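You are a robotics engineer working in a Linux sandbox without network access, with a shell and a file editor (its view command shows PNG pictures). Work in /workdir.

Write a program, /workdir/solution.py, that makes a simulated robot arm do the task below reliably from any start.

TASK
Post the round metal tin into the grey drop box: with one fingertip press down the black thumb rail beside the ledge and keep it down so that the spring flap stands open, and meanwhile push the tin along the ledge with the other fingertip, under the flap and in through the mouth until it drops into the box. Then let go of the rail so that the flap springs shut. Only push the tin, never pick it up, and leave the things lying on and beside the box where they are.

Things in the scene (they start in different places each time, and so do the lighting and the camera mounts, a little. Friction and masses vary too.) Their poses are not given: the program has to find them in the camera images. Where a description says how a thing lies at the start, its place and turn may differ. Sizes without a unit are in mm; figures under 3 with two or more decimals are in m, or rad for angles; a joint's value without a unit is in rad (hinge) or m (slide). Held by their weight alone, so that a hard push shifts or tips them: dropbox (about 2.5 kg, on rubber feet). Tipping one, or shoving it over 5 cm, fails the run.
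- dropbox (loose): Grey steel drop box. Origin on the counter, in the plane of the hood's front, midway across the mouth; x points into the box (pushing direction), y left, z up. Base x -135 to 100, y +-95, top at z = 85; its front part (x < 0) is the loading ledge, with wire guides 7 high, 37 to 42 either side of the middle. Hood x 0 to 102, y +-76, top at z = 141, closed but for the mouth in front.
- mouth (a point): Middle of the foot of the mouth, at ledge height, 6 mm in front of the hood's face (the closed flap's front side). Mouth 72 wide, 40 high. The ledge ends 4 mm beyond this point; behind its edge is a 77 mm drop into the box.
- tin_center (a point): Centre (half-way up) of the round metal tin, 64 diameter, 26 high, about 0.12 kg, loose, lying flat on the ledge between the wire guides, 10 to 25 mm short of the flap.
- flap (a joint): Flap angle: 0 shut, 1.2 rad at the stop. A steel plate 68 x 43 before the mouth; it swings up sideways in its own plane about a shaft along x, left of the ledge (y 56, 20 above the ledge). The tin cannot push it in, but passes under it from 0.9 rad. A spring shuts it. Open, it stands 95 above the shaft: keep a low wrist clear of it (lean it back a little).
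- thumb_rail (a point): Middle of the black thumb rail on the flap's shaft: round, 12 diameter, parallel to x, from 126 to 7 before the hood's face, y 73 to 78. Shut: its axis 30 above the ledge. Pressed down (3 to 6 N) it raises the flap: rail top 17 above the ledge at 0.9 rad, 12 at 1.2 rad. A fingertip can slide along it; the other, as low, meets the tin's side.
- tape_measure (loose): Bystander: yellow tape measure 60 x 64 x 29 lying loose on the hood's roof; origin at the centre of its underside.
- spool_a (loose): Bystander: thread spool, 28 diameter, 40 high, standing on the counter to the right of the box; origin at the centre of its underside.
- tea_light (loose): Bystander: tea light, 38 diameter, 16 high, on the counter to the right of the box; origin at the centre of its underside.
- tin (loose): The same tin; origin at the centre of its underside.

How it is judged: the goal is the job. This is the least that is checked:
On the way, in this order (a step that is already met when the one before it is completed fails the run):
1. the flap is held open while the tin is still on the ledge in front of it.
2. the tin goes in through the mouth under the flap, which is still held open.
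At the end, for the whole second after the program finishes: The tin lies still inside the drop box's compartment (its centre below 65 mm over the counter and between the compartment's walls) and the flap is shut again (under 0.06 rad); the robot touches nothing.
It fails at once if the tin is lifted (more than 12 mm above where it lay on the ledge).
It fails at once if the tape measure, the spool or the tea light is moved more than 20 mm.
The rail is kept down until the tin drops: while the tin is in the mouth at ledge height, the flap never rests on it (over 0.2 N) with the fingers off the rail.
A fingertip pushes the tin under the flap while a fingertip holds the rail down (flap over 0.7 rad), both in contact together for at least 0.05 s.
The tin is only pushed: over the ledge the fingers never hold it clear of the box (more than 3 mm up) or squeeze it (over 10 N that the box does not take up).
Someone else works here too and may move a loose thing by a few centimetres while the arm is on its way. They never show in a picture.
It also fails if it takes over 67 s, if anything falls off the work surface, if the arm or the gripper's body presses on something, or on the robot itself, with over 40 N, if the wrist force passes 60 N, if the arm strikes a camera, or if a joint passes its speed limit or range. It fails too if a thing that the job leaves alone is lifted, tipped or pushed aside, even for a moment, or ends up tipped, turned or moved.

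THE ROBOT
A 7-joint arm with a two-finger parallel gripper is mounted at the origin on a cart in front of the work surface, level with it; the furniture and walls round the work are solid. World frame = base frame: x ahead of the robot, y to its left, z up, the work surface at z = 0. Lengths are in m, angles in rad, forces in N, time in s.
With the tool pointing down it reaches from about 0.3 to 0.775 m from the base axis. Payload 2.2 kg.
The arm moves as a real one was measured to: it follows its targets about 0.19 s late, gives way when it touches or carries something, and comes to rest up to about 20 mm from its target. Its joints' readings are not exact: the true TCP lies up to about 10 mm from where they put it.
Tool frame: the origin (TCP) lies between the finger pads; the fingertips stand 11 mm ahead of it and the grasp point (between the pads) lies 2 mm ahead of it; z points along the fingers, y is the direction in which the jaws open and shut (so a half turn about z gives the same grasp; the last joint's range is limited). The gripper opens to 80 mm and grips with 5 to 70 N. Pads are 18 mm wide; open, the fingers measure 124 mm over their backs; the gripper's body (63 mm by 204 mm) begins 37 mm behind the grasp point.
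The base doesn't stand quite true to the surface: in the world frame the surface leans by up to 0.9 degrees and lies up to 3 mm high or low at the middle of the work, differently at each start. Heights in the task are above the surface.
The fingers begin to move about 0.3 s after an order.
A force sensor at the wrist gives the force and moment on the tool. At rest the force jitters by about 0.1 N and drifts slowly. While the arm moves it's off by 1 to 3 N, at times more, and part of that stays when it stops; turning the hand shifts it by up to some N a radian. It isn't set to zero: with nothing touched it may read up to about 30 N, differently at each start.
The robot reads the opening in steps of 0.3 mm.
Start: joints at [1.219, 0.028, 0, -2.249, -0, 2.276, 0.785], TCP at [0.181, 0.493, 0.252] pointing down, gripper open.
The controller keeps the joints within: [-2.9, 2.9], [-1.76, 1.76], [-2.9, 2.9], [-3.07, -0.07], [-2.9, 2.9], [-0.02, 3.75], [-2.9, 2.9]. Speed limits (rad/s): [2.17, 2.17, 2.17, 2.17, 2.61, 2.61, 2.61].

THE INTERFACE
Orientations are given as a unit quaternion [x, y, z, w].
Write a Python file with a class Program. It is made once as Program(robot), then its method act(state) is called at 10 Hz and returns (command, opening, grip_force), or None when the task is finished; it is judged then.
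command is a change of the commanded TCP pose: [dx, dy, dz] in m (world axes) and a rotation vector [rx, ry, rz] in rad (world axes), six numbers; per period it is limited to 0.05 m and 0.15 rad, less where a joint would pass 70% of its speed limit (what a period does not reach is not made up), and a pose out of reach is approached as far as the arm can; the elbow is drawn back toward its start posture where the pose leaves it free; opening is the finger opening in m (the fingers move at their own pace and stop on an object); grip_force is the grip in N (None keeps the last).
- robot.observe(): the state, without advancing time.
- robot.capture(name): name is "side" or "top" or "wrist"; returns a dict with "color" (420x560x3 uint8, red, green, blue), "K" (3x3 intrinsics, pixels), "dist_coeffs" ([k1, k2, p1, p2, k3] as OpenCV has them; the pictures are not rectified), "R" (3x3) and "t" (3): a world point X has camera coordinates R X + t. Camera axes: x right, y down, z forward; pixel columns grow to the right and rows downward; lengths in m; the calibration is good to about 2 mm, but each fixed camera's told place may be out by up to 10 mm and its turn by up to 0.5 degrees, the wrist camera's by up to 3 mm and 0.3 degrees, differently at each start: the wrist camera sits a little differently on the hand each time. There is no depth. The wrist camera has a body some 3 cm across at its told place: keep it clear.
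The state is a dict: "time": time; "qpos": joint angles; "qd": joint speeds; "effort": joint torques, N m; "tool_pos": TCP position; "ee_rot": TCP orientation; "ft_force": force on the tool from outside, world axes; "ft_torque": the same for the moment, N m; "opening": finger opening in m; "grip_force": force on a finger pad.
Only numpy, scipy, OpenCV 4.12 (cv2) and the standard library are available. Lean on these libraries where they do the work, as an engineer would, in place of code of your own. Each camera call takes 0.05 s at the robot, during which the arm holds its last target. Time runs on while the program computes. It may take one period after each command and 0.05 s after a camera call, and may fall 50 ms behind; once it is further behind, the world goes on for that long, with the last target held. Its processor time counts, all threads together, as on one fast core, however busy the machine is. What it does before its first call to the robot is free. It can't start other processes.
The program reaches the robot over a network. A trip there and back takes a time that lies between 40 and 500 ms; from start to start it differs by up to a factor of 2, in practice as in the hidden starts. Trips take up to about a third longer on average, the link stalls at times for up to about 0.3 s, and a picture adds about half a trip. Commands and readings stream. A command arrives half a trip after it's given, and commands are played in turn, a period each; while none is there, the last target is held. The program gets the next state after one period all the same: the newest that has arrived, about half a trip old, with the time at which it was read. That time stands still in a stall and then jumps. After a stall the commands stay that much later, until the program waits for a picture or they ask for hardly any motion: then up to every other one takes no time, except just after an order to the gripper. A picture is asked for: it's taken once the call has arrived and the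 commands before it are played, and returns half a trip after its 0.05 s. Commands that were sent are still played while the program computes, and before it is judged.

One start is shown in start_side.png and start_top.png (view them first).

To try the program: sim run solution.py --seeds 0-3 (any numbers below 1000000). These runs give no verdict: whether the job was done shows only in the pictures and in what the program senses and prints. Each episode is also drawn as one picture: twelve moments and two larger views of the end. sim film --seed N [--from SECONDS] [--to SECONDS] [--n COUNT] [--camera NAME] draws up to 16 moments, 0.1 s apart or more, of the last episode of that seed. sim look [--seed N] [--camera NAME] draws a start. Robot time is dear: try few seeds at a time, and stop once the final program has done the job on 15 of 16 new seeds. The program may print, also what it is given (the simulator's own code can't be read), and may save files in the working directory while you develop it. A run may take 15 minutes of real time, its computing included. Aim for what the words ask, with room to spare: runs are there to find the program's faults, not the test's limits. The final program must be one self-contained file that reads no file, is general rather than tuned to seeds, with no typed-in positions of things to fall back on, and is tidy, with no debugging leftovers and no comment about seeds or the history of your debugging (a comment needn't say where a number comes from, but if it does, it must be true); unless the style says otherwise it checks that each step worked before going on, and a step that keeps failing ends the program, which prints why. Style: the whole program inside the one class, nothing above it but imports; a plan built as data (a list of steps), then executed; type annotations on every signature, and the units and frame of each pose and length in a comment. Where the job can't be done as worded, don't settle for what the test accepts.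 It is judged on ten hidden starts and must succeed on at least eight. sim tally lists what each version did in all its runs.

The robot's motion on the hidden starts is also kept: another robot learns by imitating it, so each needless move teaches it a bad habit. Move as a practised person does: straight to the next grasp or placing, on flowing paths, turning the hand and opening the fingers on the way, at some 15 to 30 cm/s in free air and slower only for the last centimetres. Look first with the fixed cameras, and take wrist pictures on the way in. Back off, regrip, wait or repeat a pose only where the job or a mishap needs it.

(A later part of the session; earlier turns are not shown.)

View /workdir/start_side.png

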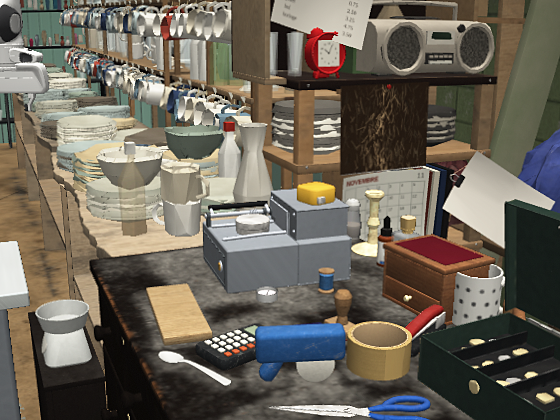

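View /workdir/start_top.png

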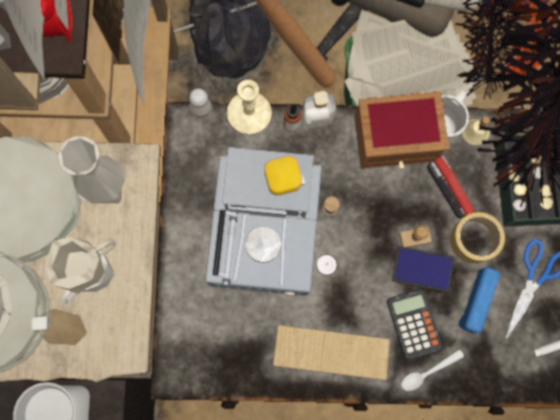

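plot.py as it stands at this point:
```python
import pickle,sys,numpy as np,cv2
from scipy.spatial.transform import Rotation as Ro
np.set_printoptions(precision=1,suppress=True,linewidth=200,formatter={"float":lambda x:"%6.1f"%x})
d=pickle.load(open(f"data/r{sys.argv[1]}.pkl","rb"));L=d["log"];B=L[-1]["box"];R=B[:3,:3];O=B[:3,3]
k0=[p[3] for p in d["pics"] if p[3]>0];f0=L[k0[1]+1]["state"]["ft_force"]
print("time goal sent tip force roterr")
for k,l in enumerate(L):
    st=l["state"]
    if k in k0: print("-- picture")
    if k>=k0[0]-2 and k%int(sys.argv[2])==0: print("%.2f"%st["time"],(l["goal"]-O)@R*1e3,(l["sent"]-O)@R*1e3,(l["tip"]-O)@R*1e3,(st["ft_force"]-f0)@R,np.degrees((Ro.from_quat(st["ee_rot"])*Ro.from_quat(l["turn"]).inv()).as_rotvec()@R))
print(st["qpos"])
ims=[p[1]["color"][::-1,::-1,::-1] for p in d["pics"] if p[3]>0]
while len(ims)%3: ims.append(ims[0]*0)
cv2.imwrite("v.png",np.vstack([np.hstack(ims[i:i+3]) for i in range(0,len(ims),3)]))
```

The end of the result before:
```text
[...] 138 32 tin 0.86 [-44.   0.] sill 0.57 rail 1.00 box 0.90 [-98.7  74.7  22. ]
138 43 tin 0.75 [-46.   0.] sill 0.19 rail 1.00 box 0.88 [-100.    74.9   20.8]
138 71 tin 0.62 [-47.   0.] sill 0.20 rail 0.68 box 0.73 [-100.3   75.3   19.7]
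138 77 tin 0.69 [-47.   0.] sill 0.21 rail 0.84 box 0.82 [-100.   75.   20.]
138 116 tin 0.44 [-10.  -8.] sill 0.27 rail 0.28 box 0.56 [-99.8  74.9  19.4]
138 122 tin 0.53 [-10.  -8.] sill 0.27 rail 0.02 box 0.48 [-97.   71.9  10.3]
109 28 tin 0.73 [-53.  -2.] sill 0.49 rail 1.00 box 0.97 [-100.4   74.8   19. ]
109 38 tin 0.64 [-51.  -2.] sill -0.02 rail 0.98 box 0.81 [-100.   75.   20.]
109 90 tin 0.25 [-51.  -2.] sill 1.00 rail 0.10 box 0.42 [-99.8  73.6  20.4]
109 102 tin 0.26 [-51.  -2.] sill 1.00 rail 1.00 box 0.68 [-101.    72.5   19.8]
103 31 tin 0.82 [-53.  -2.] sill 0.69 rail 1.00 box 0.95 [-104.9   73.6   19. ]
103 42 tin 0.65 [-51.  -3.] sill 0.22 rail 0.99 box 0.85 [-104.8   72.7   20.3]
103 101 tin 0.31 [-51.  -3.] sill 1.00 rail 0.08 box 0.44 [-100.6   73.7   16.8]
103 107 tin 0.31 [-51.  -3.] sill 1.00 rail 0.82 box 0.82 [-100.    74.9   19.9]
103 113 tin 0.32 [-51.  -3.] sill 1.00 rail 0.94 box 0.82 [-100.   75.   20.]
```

```bash
cd /workdir; python3 - <<'E'
import pickle,numpy as np
np.set_printoptions(precision=2,suppress=True,linewidth=200,formatter={"float":lambda x:"%6.2f"%x})
for s in(138,109,103,0):
    L=pickle.load(open(f"data/r{s}.pkl","rb"))["log"];print(s)
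    for l in L[4:48:3]+L[-1:]: print("%.1f"%l["state"]["time"],l["state"]["qpos"],l["state"]["qd"],l["state"]["tool_pos"])
E
python3 plot.py 109 1; python3 plot.py 103 1
```

View /workdir/pics/film_15_138.png

```text
138
1.7 [  1.22   0.03   0.00  -2.25  -0.00   2.28   0.79] [ -0.00   0.00   0.00   0.00   0.00   0.00   0.00] [  0.18   0.49   0.25]
2.0 [  1.22   0.03  -0.00  -2.25  -0.00   2.28   0.78] [ -0.02  -0.01  -0.02  -0.05  -0.02  -0.00  -0.22] [  0.18   0.49   0.25]
2.3 [  1.19  -0.04  -0.04  -2.33  -0.04   2.27   0.60] [ -0.20  -0.49  -0.22  -0.45  -0.22  -0.11  -0.87] [  0.21   0.45   0.25]
2.6 [  1.12  -0.22  -0.11  -2.48  -0.13   2.23   0.32] [ -0.25  -0.63  -0.27  -0.51  -0.36  -0.11  -0.95] [  0.25   0.37   0.27]
2.9 [  1.02  -0.40  -0.20  -2.62  -0.25   2.21   0.02] [ -0.37  -0.52  -0.31  -0.40  -0.44  -0.02  -1.04] [  0.28   0.28   0.28]
3.2 [  0.90  -0.53  -0.30  -2.72  -0.38   2.21  -0.30] [ -0.47  -0.37  -0.35  -0.25  -0.46   0.00  -1.15] [  0.32   0.19   0.28]
3.5 [  0.76  -0.61  -0.42  -2.77  -0.51   2.23  -0.65] [ -0.48  -0.12  -0.45  -0.11  -0.43   0.28  -1.23] [  0.35   0.11   0.28]
3.8 [  0.63  -0.61  -0.57  -2.78  -0.62   2.35  -1.03] [ -0.36   0.09  -0.54  -0.00  -0.25   0.50  -1.30] [  0.38   0.02   0.27]
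4.1 [  0.56  -0.53  -0.73  -2.76  -0.65   2.52  -1.43] [ -0.08   0.45  -0.64   0.22   0.00   0.61  -1.40] [  0.41  -0.05   0.26]
4.4 [  0.62  -0.35  -0.99  -2.66  -0.50   2.70  -1.93] [  0.79   0.60  -1.20   0.38   0.88   0.47  -1.75] [  0.44  -0.13   0.23]
5.4 [  1.33  -0.18  -1.75  -2.49  -0.18   2.80  -2.47] [  0.00   0.00  -0.00   0.00   0.00  -0.00  -0.00] [  0.49  -0.19   0.21]
5.7 [  1.34  -0.18  -1.76  -2.49  -0.18   2.80  -2.47] [  0.26  -0.00  -0.31   0.07  -0.07  -0.00  -0.00] [  0.49  -0.19   0.21]
6.0 [  1.52  -0.22  -1.97  -2.42  -0.29   2.80  -2.44] [  0.71  -0.30  -0.77   0.34  -0.64   0.00   0.40] [  0.50  -0.22   0.21]
6.3 [  1.67  -0.32  -2.13  -2.34  -0.44   2.79  -2.34] [  0.55  -0.36  -0.56   0.30  -0.66  -0.01   0.47] [  0.53  -0.22   0.20]
7.3 [  1.85  -0.52  -2.31  -2.22  -0.75   2.79  -2.13] [ -0.00  -0.00  -0.00   0.00  -0.00   0.00  -0.00] [  0.55  -0.23   0.14]
17.0 [  1.64  -0.85  -2.06  -2.11  -1.23   2.56  -1.83] [ -0.14   0.07   0.13  -0.11   0.07  -0.00  -0.00] [  0.56  -0.23   0.13]
109
2.1 [  1.22   0.03   0.00  -2.25   0.00   2.28   0.79] [  0.00   0.00   0.00  -0.00  -0.00   0.00   0.00] [  0.18   0.49   0.25]
2.4 [  1.22   0.03   0.00  -2.25   0.00   2.28   0.79] [ -0.00   0.00  -0.00   0.00  -0.00  -0.00  -0.00] [  0.18   0.49   0.25]
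2.7 [  1.21   0.02  -0.01  -2.27  -0.01   2.28   0.72] [ -0.09  -0.18  -0.11  -0.23  -0.11  -0.00  -0.54] [  0.19   0.48   0.25]
3.0 [  1.16  -0.10  -0.07  -2.38  -0.07   2.24   0.48] [ -0.23  -0.58  -0.24  -0.49  -0.29  -0.14  -0.93] [  0.23   0.42   0.26]
3.3 [  1.08  -0.28  -0.14  -2.53  -0.18   2.22   0.21] [ -0.27  -0.53  -0.25  -0.46  -0.39  -0.05  -0.91] [  0.26   0.33   0.27]
3.6 [  0.98  -0.41  -0.22  -2.65  -0.31   2.21  -0.08] [ -0.40  -0.40  -0.30  -0.35  -0.47  -0.00  -1.03] [  0.30   0.25   0.27]
3.9 [  0.85  -0.51  -0.32  -2.74  -0.45   2.22  -0.41] [ -0.49  -0.23  -0.35  -0.23  -0.49   0.19  -1.12] [  0.33   0.16   0.27]
4.2 [  0.70  -0.54  -0.44  -2.79  -0.60   2.32  -0.74] [ -0.46   0.00  -0.46  -0.11  -0.47   0.46  -1.14] [  0.36   0.08   0.26]
4.5 [  0.58  -0.51  -0.59  -2.80  -0.71   2.49  -1.09] [ -0.35   0.30  -0.52   0.00  -0.24   0.71  -1.22] [  0.39   0.01   0.24]
5.7 [  0.51  -0.17  -0.81  -2.70  -0.55   2.87  -1.80] [ -0.00  -0.00  -0.00   0.00  -0.00  -0.00  -0.00] [  0.45  -0.10   0.20]
6.0 [  0.51  -0.17  -0.81  -2.70  -0.55   2.87  -1.80] [  0.00   0.00   0.00   0.00   0.00   0.00   0.00] [  0.45  -0.10   0.20]
6.3 [  0.48  -0.16  -0.77  -2.69  -0.47   2.87  -1.86] [ -0.09   0.13   0.18   0.10   0.49   0.06  -0.36] [  0.45  -0.10   0.20]
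7.5 [  0.32   0.14  -0.51  -2.62  -0.01   3.07  -2.19] [ -0.00   0.00   0.00   0.00   0.00   0.00  -0.00] [  0.49  -0.11   0.15]
7.8 [  0.32   0.14  -0.51  -2.62  -0.01   3.07  -2.19] [  0.00  -0.00  -0.00  -0.00  -0.00  -0.00  -0.00] [  0.49  -0.11   0.15]
8.1 [  0.31   0.14  -0.51  -2.62  -0.01   3.07  -2.19] [ -0.08   0.00   0.08  -0.00  -0.00  -0.00   0.00] [  0.49  -0.11   0.15]
14.6 [ -0.05   0.33  -0.16  -2.40   0.00   3.09  -2.24] [  0.00  -0.12  -0.04   0.10  -0.08  -0.21   0.01] [  0.55  -0.13   0.12]
103
2.1 [  1.22   0.03   0.00  -2.25  -0.00   2.28   0.79] [ -0.00   0.00  -0.00   0.00  -0.00  -0.00   0.00] [  0.18   0.49   0.25]
2.4 [  1.22   0.03   0.00  -2.25  -0.00   2.28   0.79] [ -0.00  -0.00  -0.00  -0.00  -0.00  -0.00   0.00] [  0.18   0.49   0.25]
2.7 [  1.21   0.02  -0.01  -2.26  -0.01   2.28   0.72] [ -0.08  -0.14  -0.10  -0.19  -0.09  -0.00  -0.49] [  0.19   0.48   0.25]
3.0 [  1.17  -0.07  -0.06  -2.36  -0.06   2.26   0.50] [ -0.19  -0.48  -0.21  -0.42  -0.25  -0.10  -0.88] [  0.22   0.43   0.25]
3.3 [  1.10  -0.22  -0.12  -2.49  -0.15   2.24   0.24] [ -0.23  -0.47  -0.23  -0.42  -0.34  -0.02  -0.90] [  0.26   0.36   0.27]
3.6 [  1.02  -0.35  -0.19  -2.60  -0.26   2.24  -0.04] [ -0.31  -0.37  -0.25  -0.32  -0.39   0.00  -0.96] [  0.29   0.29   0.27]
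3.9 [  0.92  -0.44  -0.27  -2.68  -0.38   2.24  -0.33] [ -0.39  -0.26  -0.29  -0.23  -0.40   0.10  -1.03] [  0.32   0.21   0.27]
4.2 [  0.79  -0.49  -0.37  -2.74  -0.50   2.32  -0.66] [ -0.43  -0.05  -0.33  -0.15  -0.37   0.36  -1.10] [  0.36   0.14   0.26]
4.5 [  0.67  -0.49  -0.48  -2.77  -0.60   2.45  -1.00] [ -0.36   0.09  -0.41  -0.04  -0.25   0.48  -1.16] [  0.39   0.07   0.25]
4.8 [  0.59  -0.41  -0.61  -2.77  -0.63   2.62  -1.37] [ -0.19   0.38  -0.47   0.06   0.00   0.64  -1.28] [  0.42   0.01   0.24]
6.0 [  0.62  -0.11  -0.84  -2.66  -0.25   2.90  -2.20] [ -0.00   0.00  -0.00  -0.00  -0.00   0.00   0.00] [  0.47  -0.08   0.20]
6.3 [  0.62  -0.11  -0.84  -2.66  -0.25   2.90  -2.20] [  0.00   0.00   0.00   0.00   0.04  -0.00  -0.02] [  0.47  -0.08   0.20]
6.7 [  0.61  -0.10  -0.81  -2.64  -0.14   2.90  -2.28] [ -0.03   0.16   0.11   0.15   0.72   0.00  -0.61] [  0.48  -0.08   0.20]
7.8 [  0.10   0.22  -0.24  -2.48   0.51   3.02  -2.86] [ -0.00   0.00   0.01   0.00   0.00   0.00   0.00] [  0.52  -0.11   0.14]
8.1 [  0.10   0.22  -0.23  -2.48   0.51   3.02  -2.86] [  0.00  -0.00   0.00  -0.00  -0.00  -0.00   0.00] [  0.52  -0.11   0.14]
16.6 [ -0.29   0.19   0.11  -2.55   0.13   3.09  -2.60] [  0.00   0.00  -0.00   0.00   0.00   0.00  -0.00] [  0.51  -0.10   0.14]
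0
1.1 [  1.22   0.03   0.00  -2.25  -0.00   2.28   0.79] [  0.00  -0.00  -0.00  -0.00   0.00   0.00   0.00] [  0.18   0.49   0.25]
1.4 [  1.22   0.03  -0.00  -2.25  -0.00   2.28   0.78] [ -0.02  -0.01  -0.02  -0.03   0.00   0.00  -0.16] [  0.18   0.49   0.25]
1.7 [  1.19  -0.01  -0.03  -2.30  -0.02   2.27   0.67] [ -0.15  -0.32  -0.16  -0.30  -0.13  -0.08  -0.58] [  0.20   0.47   0.25]
2.0 [  1.13  -0.15  -0.09  -2.42  -0.09   2.23   0.44] [ -0.27  -0.56  -0.28  -0.45  -0.33  -0.15  -0.89] [  0.24   0.39   0.26]
2.3 [  1.03  -0.32  -0.20  -2.56  -0.21   2.20   0.13] [ -0.43  -0.54  -0.39  -0.42  -0.51  -0.06  -1.13] [  0.29   0.29   0.27]
2.6 [  0.88  -0.45  -0.33  -2.65  -0.39   2.19  -0.24] [ -0.59  -0.33  -0.51  -0.22  -0.62   0.00  -1.40] [  0.34   0.18   0.28]
2.9 [  0.70  -0.49  -0.49  -2.69  -0.55   2.28  -0.68] [ -0.55   0.06  -0.59  -0.02  -0.44   0.54  -1.49] [  0.39   0.06   0.27]
3.2 [  0.57  -0.41  -0.67  -2.67  -0.61   2.48  -1.13] [ -0.25   0.52  -0.59   0.21  -0.00   0.75  -1.46] [  0.43  -0.04   0.26]
3.5 [  0.54  -0.20  -0.83  -2.58  -0.43   2.69  -1.61] [  0.00   0.80  -0.38   0.34   1.23   0.57  -1.83] [  0.47  -0.12   0.24]
4.5 [  0.37   0.16  -0.72  -2.39   0.16   2.81  -2.34] [ -0.00  -0.00   0.00   0.00  -0.00   0.00  -0.00] [  0.52  -0.20   0.21]
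4.8 [  0.37   0.16  -0.72  -2.39   0.17   2.82  -2.34] [ -0.08  -0.00   0.09   0.01   0.01  -0.00  -0.01] [  0.52  -0.20   0.21]
5.7 [  0.08   0.38  -0.43  -2.23   0.32   2.88  -2.46] [  0.00  -0.00  -0.00   0.02  -0.00  -0.00  -0.00] [  0.56  -0.23   0.15]
6.0 [  0.08   0.38  -0.43  -2.22   0.32   2.88  -2.46] [ -0.00   0.00   0.00  -0.00  -0.00  -0.00  -0.00] [  0.56  -0.23   0.15]
6.3 [  0.06   0.38  -0.41  -2.22   0.32   2.88  -2.46] [ -0.16   0.00   0.16   0.01  -0.00   0.03   0.00] [  0.56  -0.23   0.15]
6.6 [  0.01   0.39  -0.36  -2.22   0.31   2.89  -2.46] [ -0.13   0.02   0.12   0.00  -0.08   0.03   0.00] [  0.56  -0.23   0.15]
17.0 [ -0.32   0.48  -0.08  -2.00  -0.01   2.84  -2.26] [  0.00  -0.22   0.00  -0.12  -0.03  -0.10   0.02] [  0.62  -0.26   0.16]
time goal sent tip force roterr
4.29 [-131.3   63.1  103.0] [-131.3   63.1  103.0] [-242.0  186.0  158.8] [   0.0   -0.2    0.3] [   3.6    5.5  -26.8]
4.38 [-130.4   62.1  102.4] [-130.4   62.1  102.4] [-227.8  168.0  154.9] [  -0.4   -0.1   -1.3] [   3.6    4.9  -23.4]
-- picture
4.48 [-129.7   62.4  102.4] [-127.6   62.3  103.1] [-137.4   62.4  100.0] [  -1.8    0.4   -0.5] [   3.6    4.3  -19.4]
5.49 [-126.7   63.5  102.1] [-123.0   63.2  103.4] [-137.2   62.7   99.9] [  -0.2    0.0   -0.7] [  -0.3    1.6   -0.7]
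5.58 [-120.5   65.8  100.1] [-115.6   65.5  101.8] [-137.1   62.5   99.9] [  -0.4    0.3   -0.8] [  -0.2    1.7   -0.8]
5.68 [-112.7   68.7   93.3] [-106.9   68.4   95.4] [-137.1   62.4   99.9] [  -0.6    0.5   -1.0] [  -0.1    1.8   -0.9]
5.78 [-107.2   70.9   81.6] [-100.7   70.7   83.9] [-137.1   62.3   99.9] [  -0.4    0.4   -0.7] [   0.0    2.0   -1.1]
5.88 [-104.6   72.1   68.7] [ -97.5   71.9   71.2] [-137.1   62.3   99.9] [  -0.2    0.2   -0.7] [   0.1    2.3   -1.2]
5.97 [-103.7   72.6   58.0] [ -96.1   72.4   60.6] [-137.1   62.3   99.9] [  -0.2    0.5   -0.8] [   0.3    2.4   -1.4]
6.08 [-103.6   72.8   51.0] [ -95.6   72.6   53.6] [-136.8   62.6  100.5] [  -0.5    0.2   -1.1] [   0.5    2.6   -1.4]
6.19 [-103.6   72.8   47.8] [ -95.5   72.4   49.9] [-134.9   63.3  102.3] [  -0.6   -0.2   -0.4] [   0.8    2.6   -1.4]
6.28 [-103.6   72.8   47.1] [ -95.5   72.2   48.3] [-131.4   64.4  104.0] [  -0.6   -0.3   -0.1] [   1.1    2.5   -1.4]
-- picture
6.39 [-103.6   72.8   46.8] [ -95.8   72.1   48.1] [-102.7   72.9   45.2] [  -0.7   -0.2   -0.4] [   1.5    2.3   -1.2]
7.38 [-103.6   72.7   45.8] [ -96.2   72.1   47.1] [-101.9   72.6   45.7] [   0.0    0.0    0.0] [  -0.2    1.7   -0.6]
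7.47 [-103.6   72.7   43.5] [ -96.6   72.1   44.8] [-101.9   72.7   45.7] [  -0.3    0.1    0.1] [  -0.2    1.7   -0.6]
7.58 [-103.7   72.6   40.0] [ -96.9   72.0   41.3] [-101.9   72.8   45.8] [  -0.3    0.4   -0.2] [  -0.2    1.7   -0.5]
7.67 [-103.7   72.6   35.7] [ -97.3   72.0   37.0] [-101.9   72.8   45.8] [   0.0   -0.0    0.1] [  -0.2    1.7   -0.6]
7.78 [-103.8   72.7   31.1] [ -97.6   72.0   32.4] [-101.9   72.8   45.8] [  -0.1    0.2   -0.2] [  -0.2    1.7   -0.6]
7.81 [-103.9   72.7   26.6] [ -97.8   72.0   27.9] [-101.9   72.8   45.8] [  -0.6   -0.0   -0.1] [  -0.2    1.7   -0.6]
7.97 [-103.9   72.7   22.0] [ -98.0   72.0   23.3] [-101.9   72.9   45.7] [  -0.4   -0.3   -0.2] [  -0.2    1.7   -0.6]
8.07 [-104.0   72.8   17.5] [ -98.1   72.0   18.8] [-102.0   73.1   45.5] [  -0.3   -0.4   -0.1] [  -0.2    1.7   -0.6]
8.18 [-104.1   72.8   12.9] [ -98.2   71.9   14.2] [-102.1   73.4   45.3] [  -0.4   -0.5   -0.3] [  -0.1    1.7   -0.6]
8.27 [-104.2   72.9    8.4] [ -98.3   71.8    9.7] [-102.1   73.5   45.0] [  -0.1   -0.2   -0.5] [  -0.0    1.7   -0.6]
8.37 [-104.3   72.9    4.1] [ -98.5   71.8    5.4] [-102.0   73.4   44.5] [   0.2   -0.3   -0.1] [   0.0    1.7   -0.6]
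8.46 [-104.3   73.0    0.6] [ -98.8   71.6    1.8] [-102.0   73.8   43.0] [  -0.1    0.0    0.2] [   0.1    1.7   -0.6]
8.57 [-104.4   73.0   -1.7] [ -98.8   71.7   -0.4] [-102.3   74.1   39.1] [   0.5    0.1   -0.1] [   0.1    1.6   -0.6]
8.67 [-104.4   73.0   -2.8] [ -98.8   71.7   -1.5] [-102.7   74.1   35.0] [  -0.3   -0.0   -0.1] [   0.1    1.6   -0.5]
8.77 [-104.4   73.0   -3.0] [ -98.8   71.7   -1.7] [-102.4   75.9   31.9] [  -0.8    1.2    2.5] [   0.2    1.3   -0.4]
8.88 [-104.4   73.0   -3.6] [ -98.8   71.7   -2.3] [-102.5   77.7   28.9] [   0.2    1.7    2.8] [   0.4    1.1   -0.4]
8.97 [-104.4   73.0   -4.2] [ -98.8   71.7   -2.9] [-102.6   78.9   25.8] [   0.8    3.0    3.3] [   0.5    1.0   -0.4]
9.07 [-104.4   73.0   -4.8] [ -98.9   71.7   -3.5] [-102.6   79.6   22.2] [   0.8    2.7    2.9] [   0.6    0.9   -0.3]
9.18 [-104.4   73.0   -5.4] [ -98.9   71.7   -4.1] [-102.6   79.9   18.0] [   1.0    2.2    2.4] [   0.6    0.8   -0.3]
9.27 [-104.2   73.0   -5.2] [ -98.6   71.7   -4.0] [-102.7   79.1   13.9] [  -0.2    1.3    3.9] [   0.5    0.9   -0.3]
9.38 [-102.9   73.0   -5.1] [ -97.3   71.7   -3.8] [-102.5   77.3   10.0] [  -3.7    2.9   10.3] [   0.5    0.8   -0.4]
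9.47 [-100.0   73.0   -4.9] [ -94.4   71.7   -3.6] [-102.3   77.7    9.9] [  -5.6    1.3   10.9] [   0.5    0.7   -0.3]
9.57 [ -95.5   73.0   -4.8] [ -89.9   71.7   -3.5] [-102.3   77.7    9.9] [  -5.5    1.3   11.5] [   0.6    0.7   -0.2]
9.66 [ -90.0   73.0   -4.7] [ -84.4   71.7   -3.5] [-102.3   77.7    9.9] [  -5.6    1.2   11.8] [   0.6    0.7   -0.2]
9.77 [ -84.1   73.0   -4.7] [ -78.6   71.7   -3.5] [-102.2   77.7    9.9] [  -5.9    1.2   11.9] [   0.6    0.7   -0.2]
9.88 [ -78.3   73.0   -4.8] [ -72.7   71.7   -3.5] [-102.2   77.7    9.9] [  -5.7    0.9   11.7] [   0.6    0.7   -0.2]
9.97 [ -72.5   73.0   -4.8] [ -66.9   71.7   -3.5] [-102.2   77.8    9.8] [  -6.0    1.0   12.2] [   0.6    0.7   -0.2]
10.07 [ -66.7   73.0   -4.9] [ -61.1   71.7   -3.6] [-102.2   77.8    9.8] [  -6.0    1.3   12.1] [   0.6    0.7   -0.3]
10.18 [ -60.9   73.0   -5.0] [ -55.3   71.7   -3.7] [-102.2   77.7    9.8] [  -6.3    1.0   12.3] [   0.7    0.7   -0.3]
10.27 [ -55.0   73.0   -5.0] [ -49.5   71.7   -3.8] [-102.2   77.7    9.8] [  -6.5    1.1   12.6] [   0.7    0.7   -0.3]
10.38 [ -49.2   73.0   -5.1] [ -43.6   71.7   -3.9] [-101.9   77.7    9.9] [  -7.9    1.2   11.2] [   0.7    0.7   -0.2]
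10.47 [ -43.7   73.0   -5.2] [ -38.1   71.7   -4.0] [-101.5   77.7   10.1] [  -8.8    0.9    9.8] [   0.7    0.6   -0.1]
10.57 [ -39.2   73.0   -5.3] [ -33.6   71.7   -4.0] [ -99.5   77.1    9.9] [  -9.1    0.1    9.7] [   0.7    0.6   -0.1]
10.68 [ -36.3   73.0   -5.4] [ -30.7   71.2   -4.1] [ -95.4   76.3    9.6] [ -11.4   -0.2   10.4] [   0.7    0.4   -0.1]
10.77 [ -35.0   73.0   -5.4] [ -29.4   70.8   -4.1] [ -91.3   75.9    9.6] [ -11.1   -0.7   10.6] [   0.7    0.2   -0.1]
10.87 [ -34.7   73.0   -5.4] [ -29.1   70.5   -4.1] [ -86.4   75.7    9.5] [ -10.9   -0.6   10.2] [   0.7    0.2   -0.1]
10.97 [ -34.7   73.0   -5.4] [ -29.1   70.5   -4.1] [ -80.9   75.4    9.6] [ -11.0   -0.1   10.2] [   0.7    0.2   -0.1]
11.07 [ -34.7   73.0   -5.4] [ -29.1   70.5   -4.1] [ -74.2   75.2    9.6] [ -10.2   -0.1   10.9] [   0.6    0.2   -0.1]
11.17 [ -34.7   73.0   -5.4] [ -29.1   70.5   -4.1] [ -68.7   75.0    9.5] [ -10.3   -1.0   10.4] [   0.6    0.2   -0.2]
11.27 [ -34.7   73.0   -5.4] [ -29.1   70.5   -4.1] [ -62.9   74.9    9.5] [ -10.5   -0.3   10.8] [   0.6    0.2   -0.2]
11.38 [ -34.7   73.0   -5.4] [ -29.1   70.5   -4.1] [ -57.0   74.7    9.5] [ -10.9   -0.5   10.7] [   0.6    0.2   -0.2]
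11.47 [ -34.7   73.0   -5.4] [ -29.1   70.5   -4.1] [ -52.4   74.5    9.5] [ -11.1   -0.5   12.1] [   0.6    0.2   -0.3]
11.57 [ -34.7   73.0   -5.4] [ -29.1   70.5   -4.1] [ -49.2   74.4    9.4] [ -11.6   -0.1   11.8] [   0.6    0.2   -0.3]
11.67 [ -34.7   73.0   -5.4] [ -29.1   70.5   -4.1] [ -47.7   74.3    9.3] [ -13.2   -0.7   12.8] [   0.6    0.2   -0.3]
11.78 [ -34.7   73.0   -5.4] [ -29.1   70.5   -4.1] [ -47.6   74.3    9.3] [ -12.7   -0.7   13.0] [   0.6    0.3   -0.2]
11.88 [ -34.7   73.0   -5.4] [ -29.1   70.5   -4.1] [ -47.6   74.3    9.3] [ -12.8   -0.7   12.8] [   0.6    0.3   -0.3]
11.97 [ -34.7   73.0   -5.4] [ -29.1   70.5   -4.1] [ -47.6   74.3    9.3] [ -12.8   -0.5   12.9] [   0.6    0.3   -0.2]
12.07 [ -34.7   73.0   -5.4] [ -29.1   70.5   -4.1] [ -47.6   74.3    9.3] [ -12.7   -1.0   12.9] [   0.6    0.3   -0.2]
12.17 [ -34.7   73.0   -5.4] [ -29.1   70.5   -4.1] [ -47.6   74.3    9.3] [ -13.1   -0.8   13.2] [   0.6    0.3   -0.1]
12.27 [ -34.7   73.0   -5.4] [ -29.1   70.5   -4.1] [ -47.6   74.3    9.3] [ -13.0   -0.8   13.1] [   0.6    0.3   -0.1]
12.38 [ -34.7   73.0   -5.4] [ -29.1   70.5   -4.1] [ -47.7   74.3    9.3] [ -12.9   -0.7   13.3] [   0.5    0.3   -0.0]
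-- picture
12.47 [ -34.7   73.0   -4.7] [ -29.1   70.5   -3.4] [ -47.7   74.2    9.3] [ -12.8   -0.7   13.4] [   0.5    0.3    0.0]
13.48 [ -34.6   73.0   -1.7] [ -29.0   70.5   -0.5] [ -47.7   74.2    9.3] [ -12.9   -0.5   13.2] [   0.4    0.2    0.4]
13.60 [ -34.6   72.9    4.8] [ -29.0   70.4    6.0] [ -47.7   74.3    9.3] [ -13.2   -0.5   13.2] [   0.4    0.2    0.4]
13.68 [ -34.8   72.8   14.8] [ -29.2   70.3   16.1] [ -47.7   74.2    9.3] [ -12.9   -0.3   13.1] [   0.4    0.2    0.4]
13.79 [ -35.5   72.7   27.1] [ -29.9   70.2   28.3] [ -47.7   74.2    9.3] [ -12.8   -0.5   13.3] [   0.4    0.2    0.4]
13.88 [ -37.0   72.6   40.0] [ -31.4   70.1   41.3] [ -47.7   74.2    9.3] [ -12.8   -0.4   13.3] [   0.4    0.2    0.4]
14.00 [ -39.7   72.5   52.7] [ -34.1   70.1   54.0] [ -47.7   74.2    9.3] [ -12.9   -0.5   13.3] [   0.4    0.2    0.4]
14.09 [ -44.2   72.6   64.1] [ -38.6   70.1   65.4] [ -47.7   74.2    9.3] [ -13.3   -0.2   13.3] [   0.4    0.2    0.4]
14.18 [ -50.6   72.7   71.7] [ -45.0   70.2   73.0] [ -47.7   74.2    9.3] [ -13.1   -0.7   13.0] [   0.4    0.2    0.5]
14.28 [ -56.4   72.9   74.5] [ -50.8   70.4   75.8] [ -47.5   74.3    9.3] [ -14.1   -0.8   13.0] [   0.3    0.3    0.5]
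14.40 [ -59.3   73.0   75.0] [ -53.7   70.5   76.2] [ -44.7   74.2   11.2] [  -3.0   -0.2    2.1] [   0.3    0.3    0.5]
14.50 [ -60.0   73.0   75.0] [ -54.4   70.5   76.3] [ -39.3   74.5   15.0] [  -1.9    0.7    2.0] [   0.3    0.2    0.6]
-- picture
14.59 [ -60.0   73.0   75.0] [ -54.4   70.5   76.3] [ -49.1   71.1   69.9] [  -1.6    1.1    1.2] [   0.1    0.1    0.8]
[  -0.1    0.3   -0.2   -2.4    0.0    3.1   -2.2]
time goal sent tip force roterr
4.58 [-144.2   94.3  105.7] [-144.2   94.3  105.7] [-223.2  217.0  157.7] [   1.6    0.1    0.8] [   4.4    4.7  -27.1]
4.68 [-143.5   93.3  105.3] [-143.5   93.3  105.3] [-213.3  197.2  151.7] [   0.6   -0.5   -0.2] [   4.3    4.2  -23.0]
-- picture
4.78 [-142.9   93.0  105.2] [-140.6   93.4  105.9] [-151.2   91.9  103.1] [   1.1    0.4    1.0] [   4.0    3.8  -19.0]
5.85 [-140.0   91.5  105.1] [-135.9   92.2  106.2] [-150.9   91.9  103.2] [   0.1   -0.3    0.2] [   0.0    1.7   -0.8]
5.95 [-133.8   88.2  104.1] [-128.4   89.1  105.6] [-150.9   92.0  103.2] [   0.5    0.1    0.1] [   0.0    1.8   -1.0]
6.03 [-124.7   83.3  100.9] [-118.2   84.4  102.7] [-150.9   92.0  103.2] [   0.2   -0.3    0.2] [   0.1    2.0   -1.3]
6.15 [-115.0   78.1   93.3] [-107.7   79.3   95.3] [-151.0   91.9  103.1] [   0.1   -0.0    0.1] [   0.1    2.1   -1.7]
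6.25 [-108.0   74.4   81.7] [-100.0   75.6   83.9] [-151.0   91.9  103.1] [   0.4   -0.1    0.2] [   0.2    2.3   -2.1]
6.35 [-104.5   72.5   69.0] [ -95.9   73.8   71.3] [-150.9   92.0  103.2] [   0.2    0.1    0.2] [   0.2    2.4   -2.5]
6.45 [-103.2   71.8   58.2] [ -94.4   72.8   60.3] [-150.2   93.0  103.9] [   0.2    0.1    0.1] [   0.5    2.5   -2.8]
6.55 [-103.0   71.6   51.1] [ -94.4   71.9   52.7] [-147.9   94.8  105.6] [  -0.1   -0.0   -0.0] [   0.9    2.5   -2.8]
6.65 [-103.0   71.6   47.9] [ -94.7   71.0   48.7] [-143.5   94.8  107.2] [  -0.0    0.2    0.6] [   1.4    2.4   -2.7]
6.75 [-103.0   71.6   47.1] [ -95.0   70.4   47.0] [-137.2   92.4  108.0] [  -0.4   -0.6    0.6] [   1.9    2.2   -2.5]
-- picture
6.85 [-103.2   71.5   47.0] [ -95.7   70.2   46.9] [-101.3   71.8   43.1] [  -0.4   -0.3    1.2] [   2.4    2.0   -2.1]
7.83 [-103.5   71.3   46.0] [ -96.7   69.8   46.0] [-100.4   72.4   43.8] [   0.0    0.0    0.0] [   0.8    1.7   -0.9]
7.94 [-103.8   71.1   43.8] [ -97.5   69.2   43.7] [-100.3   72.9   43.8] [   0.3   -0.1   -0.2] [   0.8    1.7   -0.8]
8.04 [-104.2   70.9   40.3] [ -98.2   68.8   40.2] [-100.4   73.1   43.8] [   0.4   -0.5   -0.1] [   0.8    1.7   -0.8]
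8.14 [-104.5   70.8   36.0] [ -99.2   68.3   35.9] [-100.3   73.0   43.8] [   0.3   -0.1   -0.1] [   0.8    1.7   -0.8]
8.23 [-104.7   70.7   31.5] [-100.1   67.9   31.4] [-100.3   73.0   43.8] [   0.3   -0.4   -0.1] [   0.8    1.7   -0.8]
8.33 [-104.9   70.7   26.9] [-100.7   67.6   26.8] [-100.3   73.0   43.8] [   0.3   -0.2   -0.2] [   0.8    1.7   -0.8]
8.44 [-105.1   70.6   22.4] [-101.2   67.3   22.3] [-100.4   73.3   43.7] [   0.2   -0.4   -0.1] [   0.8    1.7   -0.7]
8.54 [-105.2   70.6   17.8] [-101.6   67.1   17.7] [-100.4   73.4   43.5] [   0.1   -0.1    0.2] [   0.8    1.7   -0.5]
8.64 [-105.3   70.6   13.2] [-102.0   67.0   13.2] [-100.2   73.2   43.3] [   0.2   -0.4   -0.3] [   0.8    1.7   -0.3]
8.74 [-105.5   70.6    8.7] [-102.5   67.0    8.6] [ -99.9   72.6   42.8] [   0.2   -0.2    0.5] [   0.9    1.6   -0.2]
8.82 [-105.6   70.7    4.4] [-102.9   67.2    4.3] [ -99.8   72.1   41.5] [   0.1    0.5    0.3] [   1.0    1.5   -0.2]
8.93 [-105.6   70.7    0.9] [-103.0   67.2    0.8] [-100.2   71.2   37.7] [   0.1   -0.7    0.3] [   1.0    1.5   -0.2]
9.04 [-105.7   70.7   -1.4] [-103.0   67.2   -1.5] [-100.5   71.3   33.4] [   0.0    2.2    4.2] [   0.9    1.4   -0.0]
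9.14 [-105.7   70.7   -2.4] [-103.0   67.3   -2.5] [-100.4   73.1   30.9] [  -0.6    2.3    3.1] [   1.0    1.2    0.2]
9.23 [-105.7   70.7   -2.7] [-103.0   67.3   -2.8] [-100.5   74.2   28.3] [   0.7    2.3    4.1] [   1.0    1.1    0.4]
9.34 [-105.7   70.7   -3.3] [-103.1   67.3   -3.4] [-100.6   75.3   24.9] [   0.0    3.4    3.7] [   1.0    1.0    0.7]
9.43 [-105.7   70.7   -3.9] [-103.1   67.3   -4.0] [-100.0   75.0   22.6] [  -2.8    2.4   10.1] [   0.8    0.7    0.9]
9.54 [-105.7   70.7   -4.5] [-103.1   67.3   -4.6] [ -99.2   73.7   22.0] [  -2.6    3.1   10.6] [   0.5    0.2    1.0]
9.64 [-105.7   70.7   -5.1] [-103.1   67.3   -5.2] [ -98.9   73.4   21.7] [  -3.5    3.3   12.4] [   0.4   -0.1    1.1]
9.73 [-105.8   70.7   -5.7] [-103.1   67.3   -5.8] [ -98.6   73.1   21.3] [  -3.5    2.8   14.2] [   0.3   -0.4    1.2]
9.84 [-105.8   70.7   -6.3] [-103.1   67.3   -6.4] [ -98.2   72.7   21.0] [  -3.8    2.6   15.2] [   0.2   -0.6    1.2]
9.93 [-105.8   70.7   -6.9] [-103.1   67.3   -7.0] [ -97.9   72.4   20.8] [  -3.6    2.5   14.7] [   0.1   -0.7    1.2]
10.04 [-105.8   70.7   -7.5] [-103.1   67.3   -7.6] [ -97.7   72.2   20.7] [  -3.7    2.4   15.0] [   0.1   -0.7    1.2]
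10.13 [-105.8   70.7   -8.1] [-103.1   67.3   -8.2] [ -97.6   72.1   20.6] [  -3.7    2.5   15.6] [   0.0   -0.7    1.2]
10.23 [-105.8   70.7   -8.7] [-103.2   67.3   -8.8] [ -97.5   72.0   20.4] [  -4.2    2.5   15.7] [   0.0   -0.8    1.2]
10.34 [-105.8   70.8   -9.3] [-103.2   67.3   -9.4] [ -97.3   71.9   20.3] [  -3.9    2.9   15.9] [  -0.0   -0.8    1.2]
10.43 [-105.8   70.8   -9.9] [-103.2   67.3  -10.0] [ -97.1   71.7   20.2] [  -4.0    2.4   16.0] [  -0.1   -0.9    1.2]
10.54 [-105.8   70.8  -10.5] [-103.2   67.3  -10.6] [ -96.9   71.5   20.0] [  -3.9    2.5   16.3] [  -0.1   -0.9    1.2]
10.64 [-105.9   70.8  -11.1] [-103.2   67.3  -11.2] [ -96.7   71.3   19.9] [  -3.6    2.2   16.8] [  -0.2   -1.0    1.2]
10.73 [-105.9   70.8  -11.7] [-103.2   67.3  -11.8] [ -96.5   71.1   19.8] [  -3.9    2.6   16.7] [  -0.2   -1.0    1.2]
10.84 [-105.9   70.8  -12.3] [-103.2   67.3  -12.4] [ -96.3   70.9   19.6] [  -4.2    2.2   17.0] [  -0.2   -1.1    1.2]
10.94 [-105.9   70.8  -12.9] [-103.2   67.3  -13.0] [ -96.1   70.7   19.4] [  -3.6    2.4   17.2] [  -0.3   -1.1    1.2]
11.04 [-105.9   70.8  -13.5] [-103.2   67.3  -13.6] [ -96.3   70.5   18.5] [   2.2    1.6    4.8] [  -0.3   -1.1    1.1]
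11.12 [-105.6   70.8  -13.3] [-103.0   67.5  -13.4] [ -98.6   69.8   12.6] [   4.5   -0.9    4.5] [  -0.1   -0.5    0.7]
11.23 [-104.3   70.8  -13.2] [-101.6   67.8  -13.2] [ -98.5   68.6    7.9] [  -3.6    0.4   16.6] [  -0.1   -0.5    0.4]
11.34 [-101.3   70.9  -13.0] [ -98.7   68.2  -13.1] [ -98.3   68.7    8.0] [  -3.1    0.9   15.8] [  -0.1   -0.5    0.4]
11.44 [ -96.8   70.9  -12.9] [ -94.1   68.5  -13.0] [ -98.1   68.7    8.1] [  -4.0    0.9   15.6] [  -0.1   -0.5    0.5]
11.53 [ -91.1   71.0  -12.9] [ -88.5   68.7  -12.9] [ -98.1   68.7    8.2] [  -4.3    0.9   15.5] [  -0.2   -0.5    0.5]
11.64 [ -85.2   71.1  -12.9] [ -82.6   69.0  -13.0] [ -98.1   68.7    8.1] [  -4.3    1.0   15.7] [  -0.2   -0.5    0.6]
11.73 [ -79.3   71.2  -12.9] [ -76.6   69.4  -13.0] [ -98.1   68.7    8.1] [  -4.3    1.0   15.7] [  -0.2   -0.5    0.6]
11.83 [ -73.3   71.4  -13.0] [ -70.7   69.7  -13.1] [ -98.1   68.7    8.1] [  -4.5    0.8   15.6] [  -0.2   -0.5    0.6]
11.93 [ -67.4   71.5  -13.0] [ -64.8   70.0  -13.1] [ -98.0   68.8    8.1] [  -5.0    0.6   15.6] [  -0.2   -0.5    0.6]
12.04 [ -61.5   71.6  -13.1] [ -58.9   70.3  -13.2] [ -97.9   68.9    8.2] [  -5.5   -0.9   15.1] [  -0.2   -0.5    0.6]
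12.14 [ -55.5   71.7  -13.2] [ -52.9   70.5  -13.3] [ -97.8   69.1    8.2] [  -6.1   -1.1   15.1] [  -0.2   -0.5    0.6]
12.24 [ -49.9   71.8  -13.3] [ -47.3   70.7  -13.4] [ -97.6   69.0    8.3] [  -7.8   -0.7   15.2] [  -0.3   -0.5    0.6]
12.32 [ -45.4   71.8  -13.4] [ -42.7   70.8  -13.5] [ -97.2   68.9    8.2] [ -10.7   -0.4   16.8] [  -0.3   -0.5    0.7]
12.44 [ -42.4   71.9  -12.7] [ -38.0   71.2  -19.0] [ -96.6   68.9    7.9] [ -14.1   -0.2   18.9] [  -0.4   -0.5    0.9]
12.53 [ -42.4   71.9   -9.3] [ -35.5   71.4  -19.9] [ -96.1   68.9    7.8] [ -16.2   -0.5   19.3] [  -0.4   -0.2    1.1]
12.64 [ -42.8   71.8   -1.9] [ -32.3   71.6  -15.6] [ -95.2   69.0    7.8] [ -17.4   -0.7   18.2] [  -0.4    0.3    1.3]
12.72 [ -44.9   71.7    9.3] [ -31.2   71.6   -6.7] [ -92.3   69.6    8.0] [ -16.6   -0.3   17.3] [  -0.4    0.5    1.3]
12.83 [ -50.2   71.5   22.1] [ -34.5   71.2    4.7] [ -85.1   70.8    7.9] [ -14.2    0.5   16.5] [  -0.3    0.4    1.3]
12.93 [ -59.6   71.3   33.5] [ -43.4   71.0   14.9] [ -77.0   70.8    8.0] [ -11.6   -0.0   15.4] [  -0.3    0.2    1.2]
13.03 [ -72.0   71.1   41.3] [ -55.9   70.8   22.0] [ -68.3   70.6    7.9] [ -11.5   -0.9   16.2] [  -0.2   -0.0    1.1]
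13.14 [ -85.2   71.0   45.7] [ -69.1   70.8   25.8] [ -61.3   70.4    7.6] [ -17.6   -2.2   21.6] [  -0.2   -0.2    1.0]
13.24 [ -96.4   70.8   47.6] [ -80.7   70.9   27.2] [ -56.9   70.3    7.3] [ -12.6    0.5   18.0] [  -0.2   -0.3    1.0]
13.34 [-103.8   70.7   48.2] [ -88.0   71.1   25.9] [ -53.9   70.2    7.6] [ -13.3   -0.7   19.3] [  -0.2   -0.3    1.0]
13.43 [-107.2   70.7   48.3] [ -90.4   71.4   26.0] [ -51.1   70.1    8.2] [  -8.2    0.0   10.6] [  -0.1   -0.2    1.0]
13.54 [-108.0   70.7   48.3] [ -91.7   71.7   25.8] [ -47.2   70.0    9.3] [  -4.5   -1.1    5.5] [  -0.1   -0.1    0.8]
-- picture
13.64 [-107.9   70.7   48.3] [ -99.1   72.5   33.2] [ -83.2   68.0   23.8] [  -2.5   -0.2    3.8] [  -0.0   -0.1    0.8]
14.63 [-107.8   70.7   48.3] [-104.6   73.1   38.8] [ -83.2   68.1   23.8] [   2.2   -1.4    2.4] [  -0.0    0.9    0.1]
14.75 [-107.5   70.7   48.3] [-108.6   73.5   43.0] [ -83.2   68.1   23.7] [   2.2   -1.6    2.2] [  -0.0    0.9    0.1]
14.85 [-107.3   70.7   48.3] [-111.6   73.8   46.2] [ -83.2   68.1   23.7] [   2.3   -1.6    2.3] [  -0.0    0.9    0.1]
14.94 [-107.1   70.7   48.3] [-113.9   74.1   48.7] [ -83.2   68.1   23.7] [   2.3   -1.7    2.2] [  -0.0    0.9    0.1]
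15.04 [-107.1   70.7   48.3] [-115.8   74.3   50.6] [ -83.2   68.1   23.8] [   2.3   -1.8    2.4] [  -0.0    0.9    0.1]
-- picture
15.14 [-106.9   70.8   48.3] [-114.5   73.3   52.2] [-110.9   74.4   43.2] [   2.0   -1.6    2.1] [  -0.0    0.9    0.2]
16.05 [-106.5   71.2   48.3] [-113.1   73.0   53.3] [-111.2   74.2   43.3] [   0.2   -0.5    0.0] [  -0.2    0.6    0.9]
16.17 [-105.7   71.8   48.3] [-111.6   73.1   54.1] [-111.3   74.0   43.2] [   0.2   -0.1   -0.0] [  -0.2    0.6    1.2]
16.27 [-104.9   72.5   48.2] [-110.3   73.4   54.7] [-111.4   74.0   43.2] [   0.3   -0.0    0.1] [  -0.2    0.7    1.4]
16.36 [-104.5   72.9   48.0] [-109.4   73.5   55.0] [-111.4   74.0   43.2] [   0.4   -0.1   -0.2] [  -0.2    0.7    1.6]
16.47 [-104.4   73.0   47.9] [-108.9   73.3   55.3] [-111.4   74.0   43.2] [   0.3   -0.1    0.4] [  -0.2    0.7    1.7]
-- picture
16.57 [-104.4   73.0   47.9] [-108.9   73.3   55.3] [-109.2   72.9   46.9] [   0.1   -0.5    0.2] [  -0.2    0.7    1.7]
[  -0.3    0.2    0.1   -2.5    0.1    3.1   -2.6]
```

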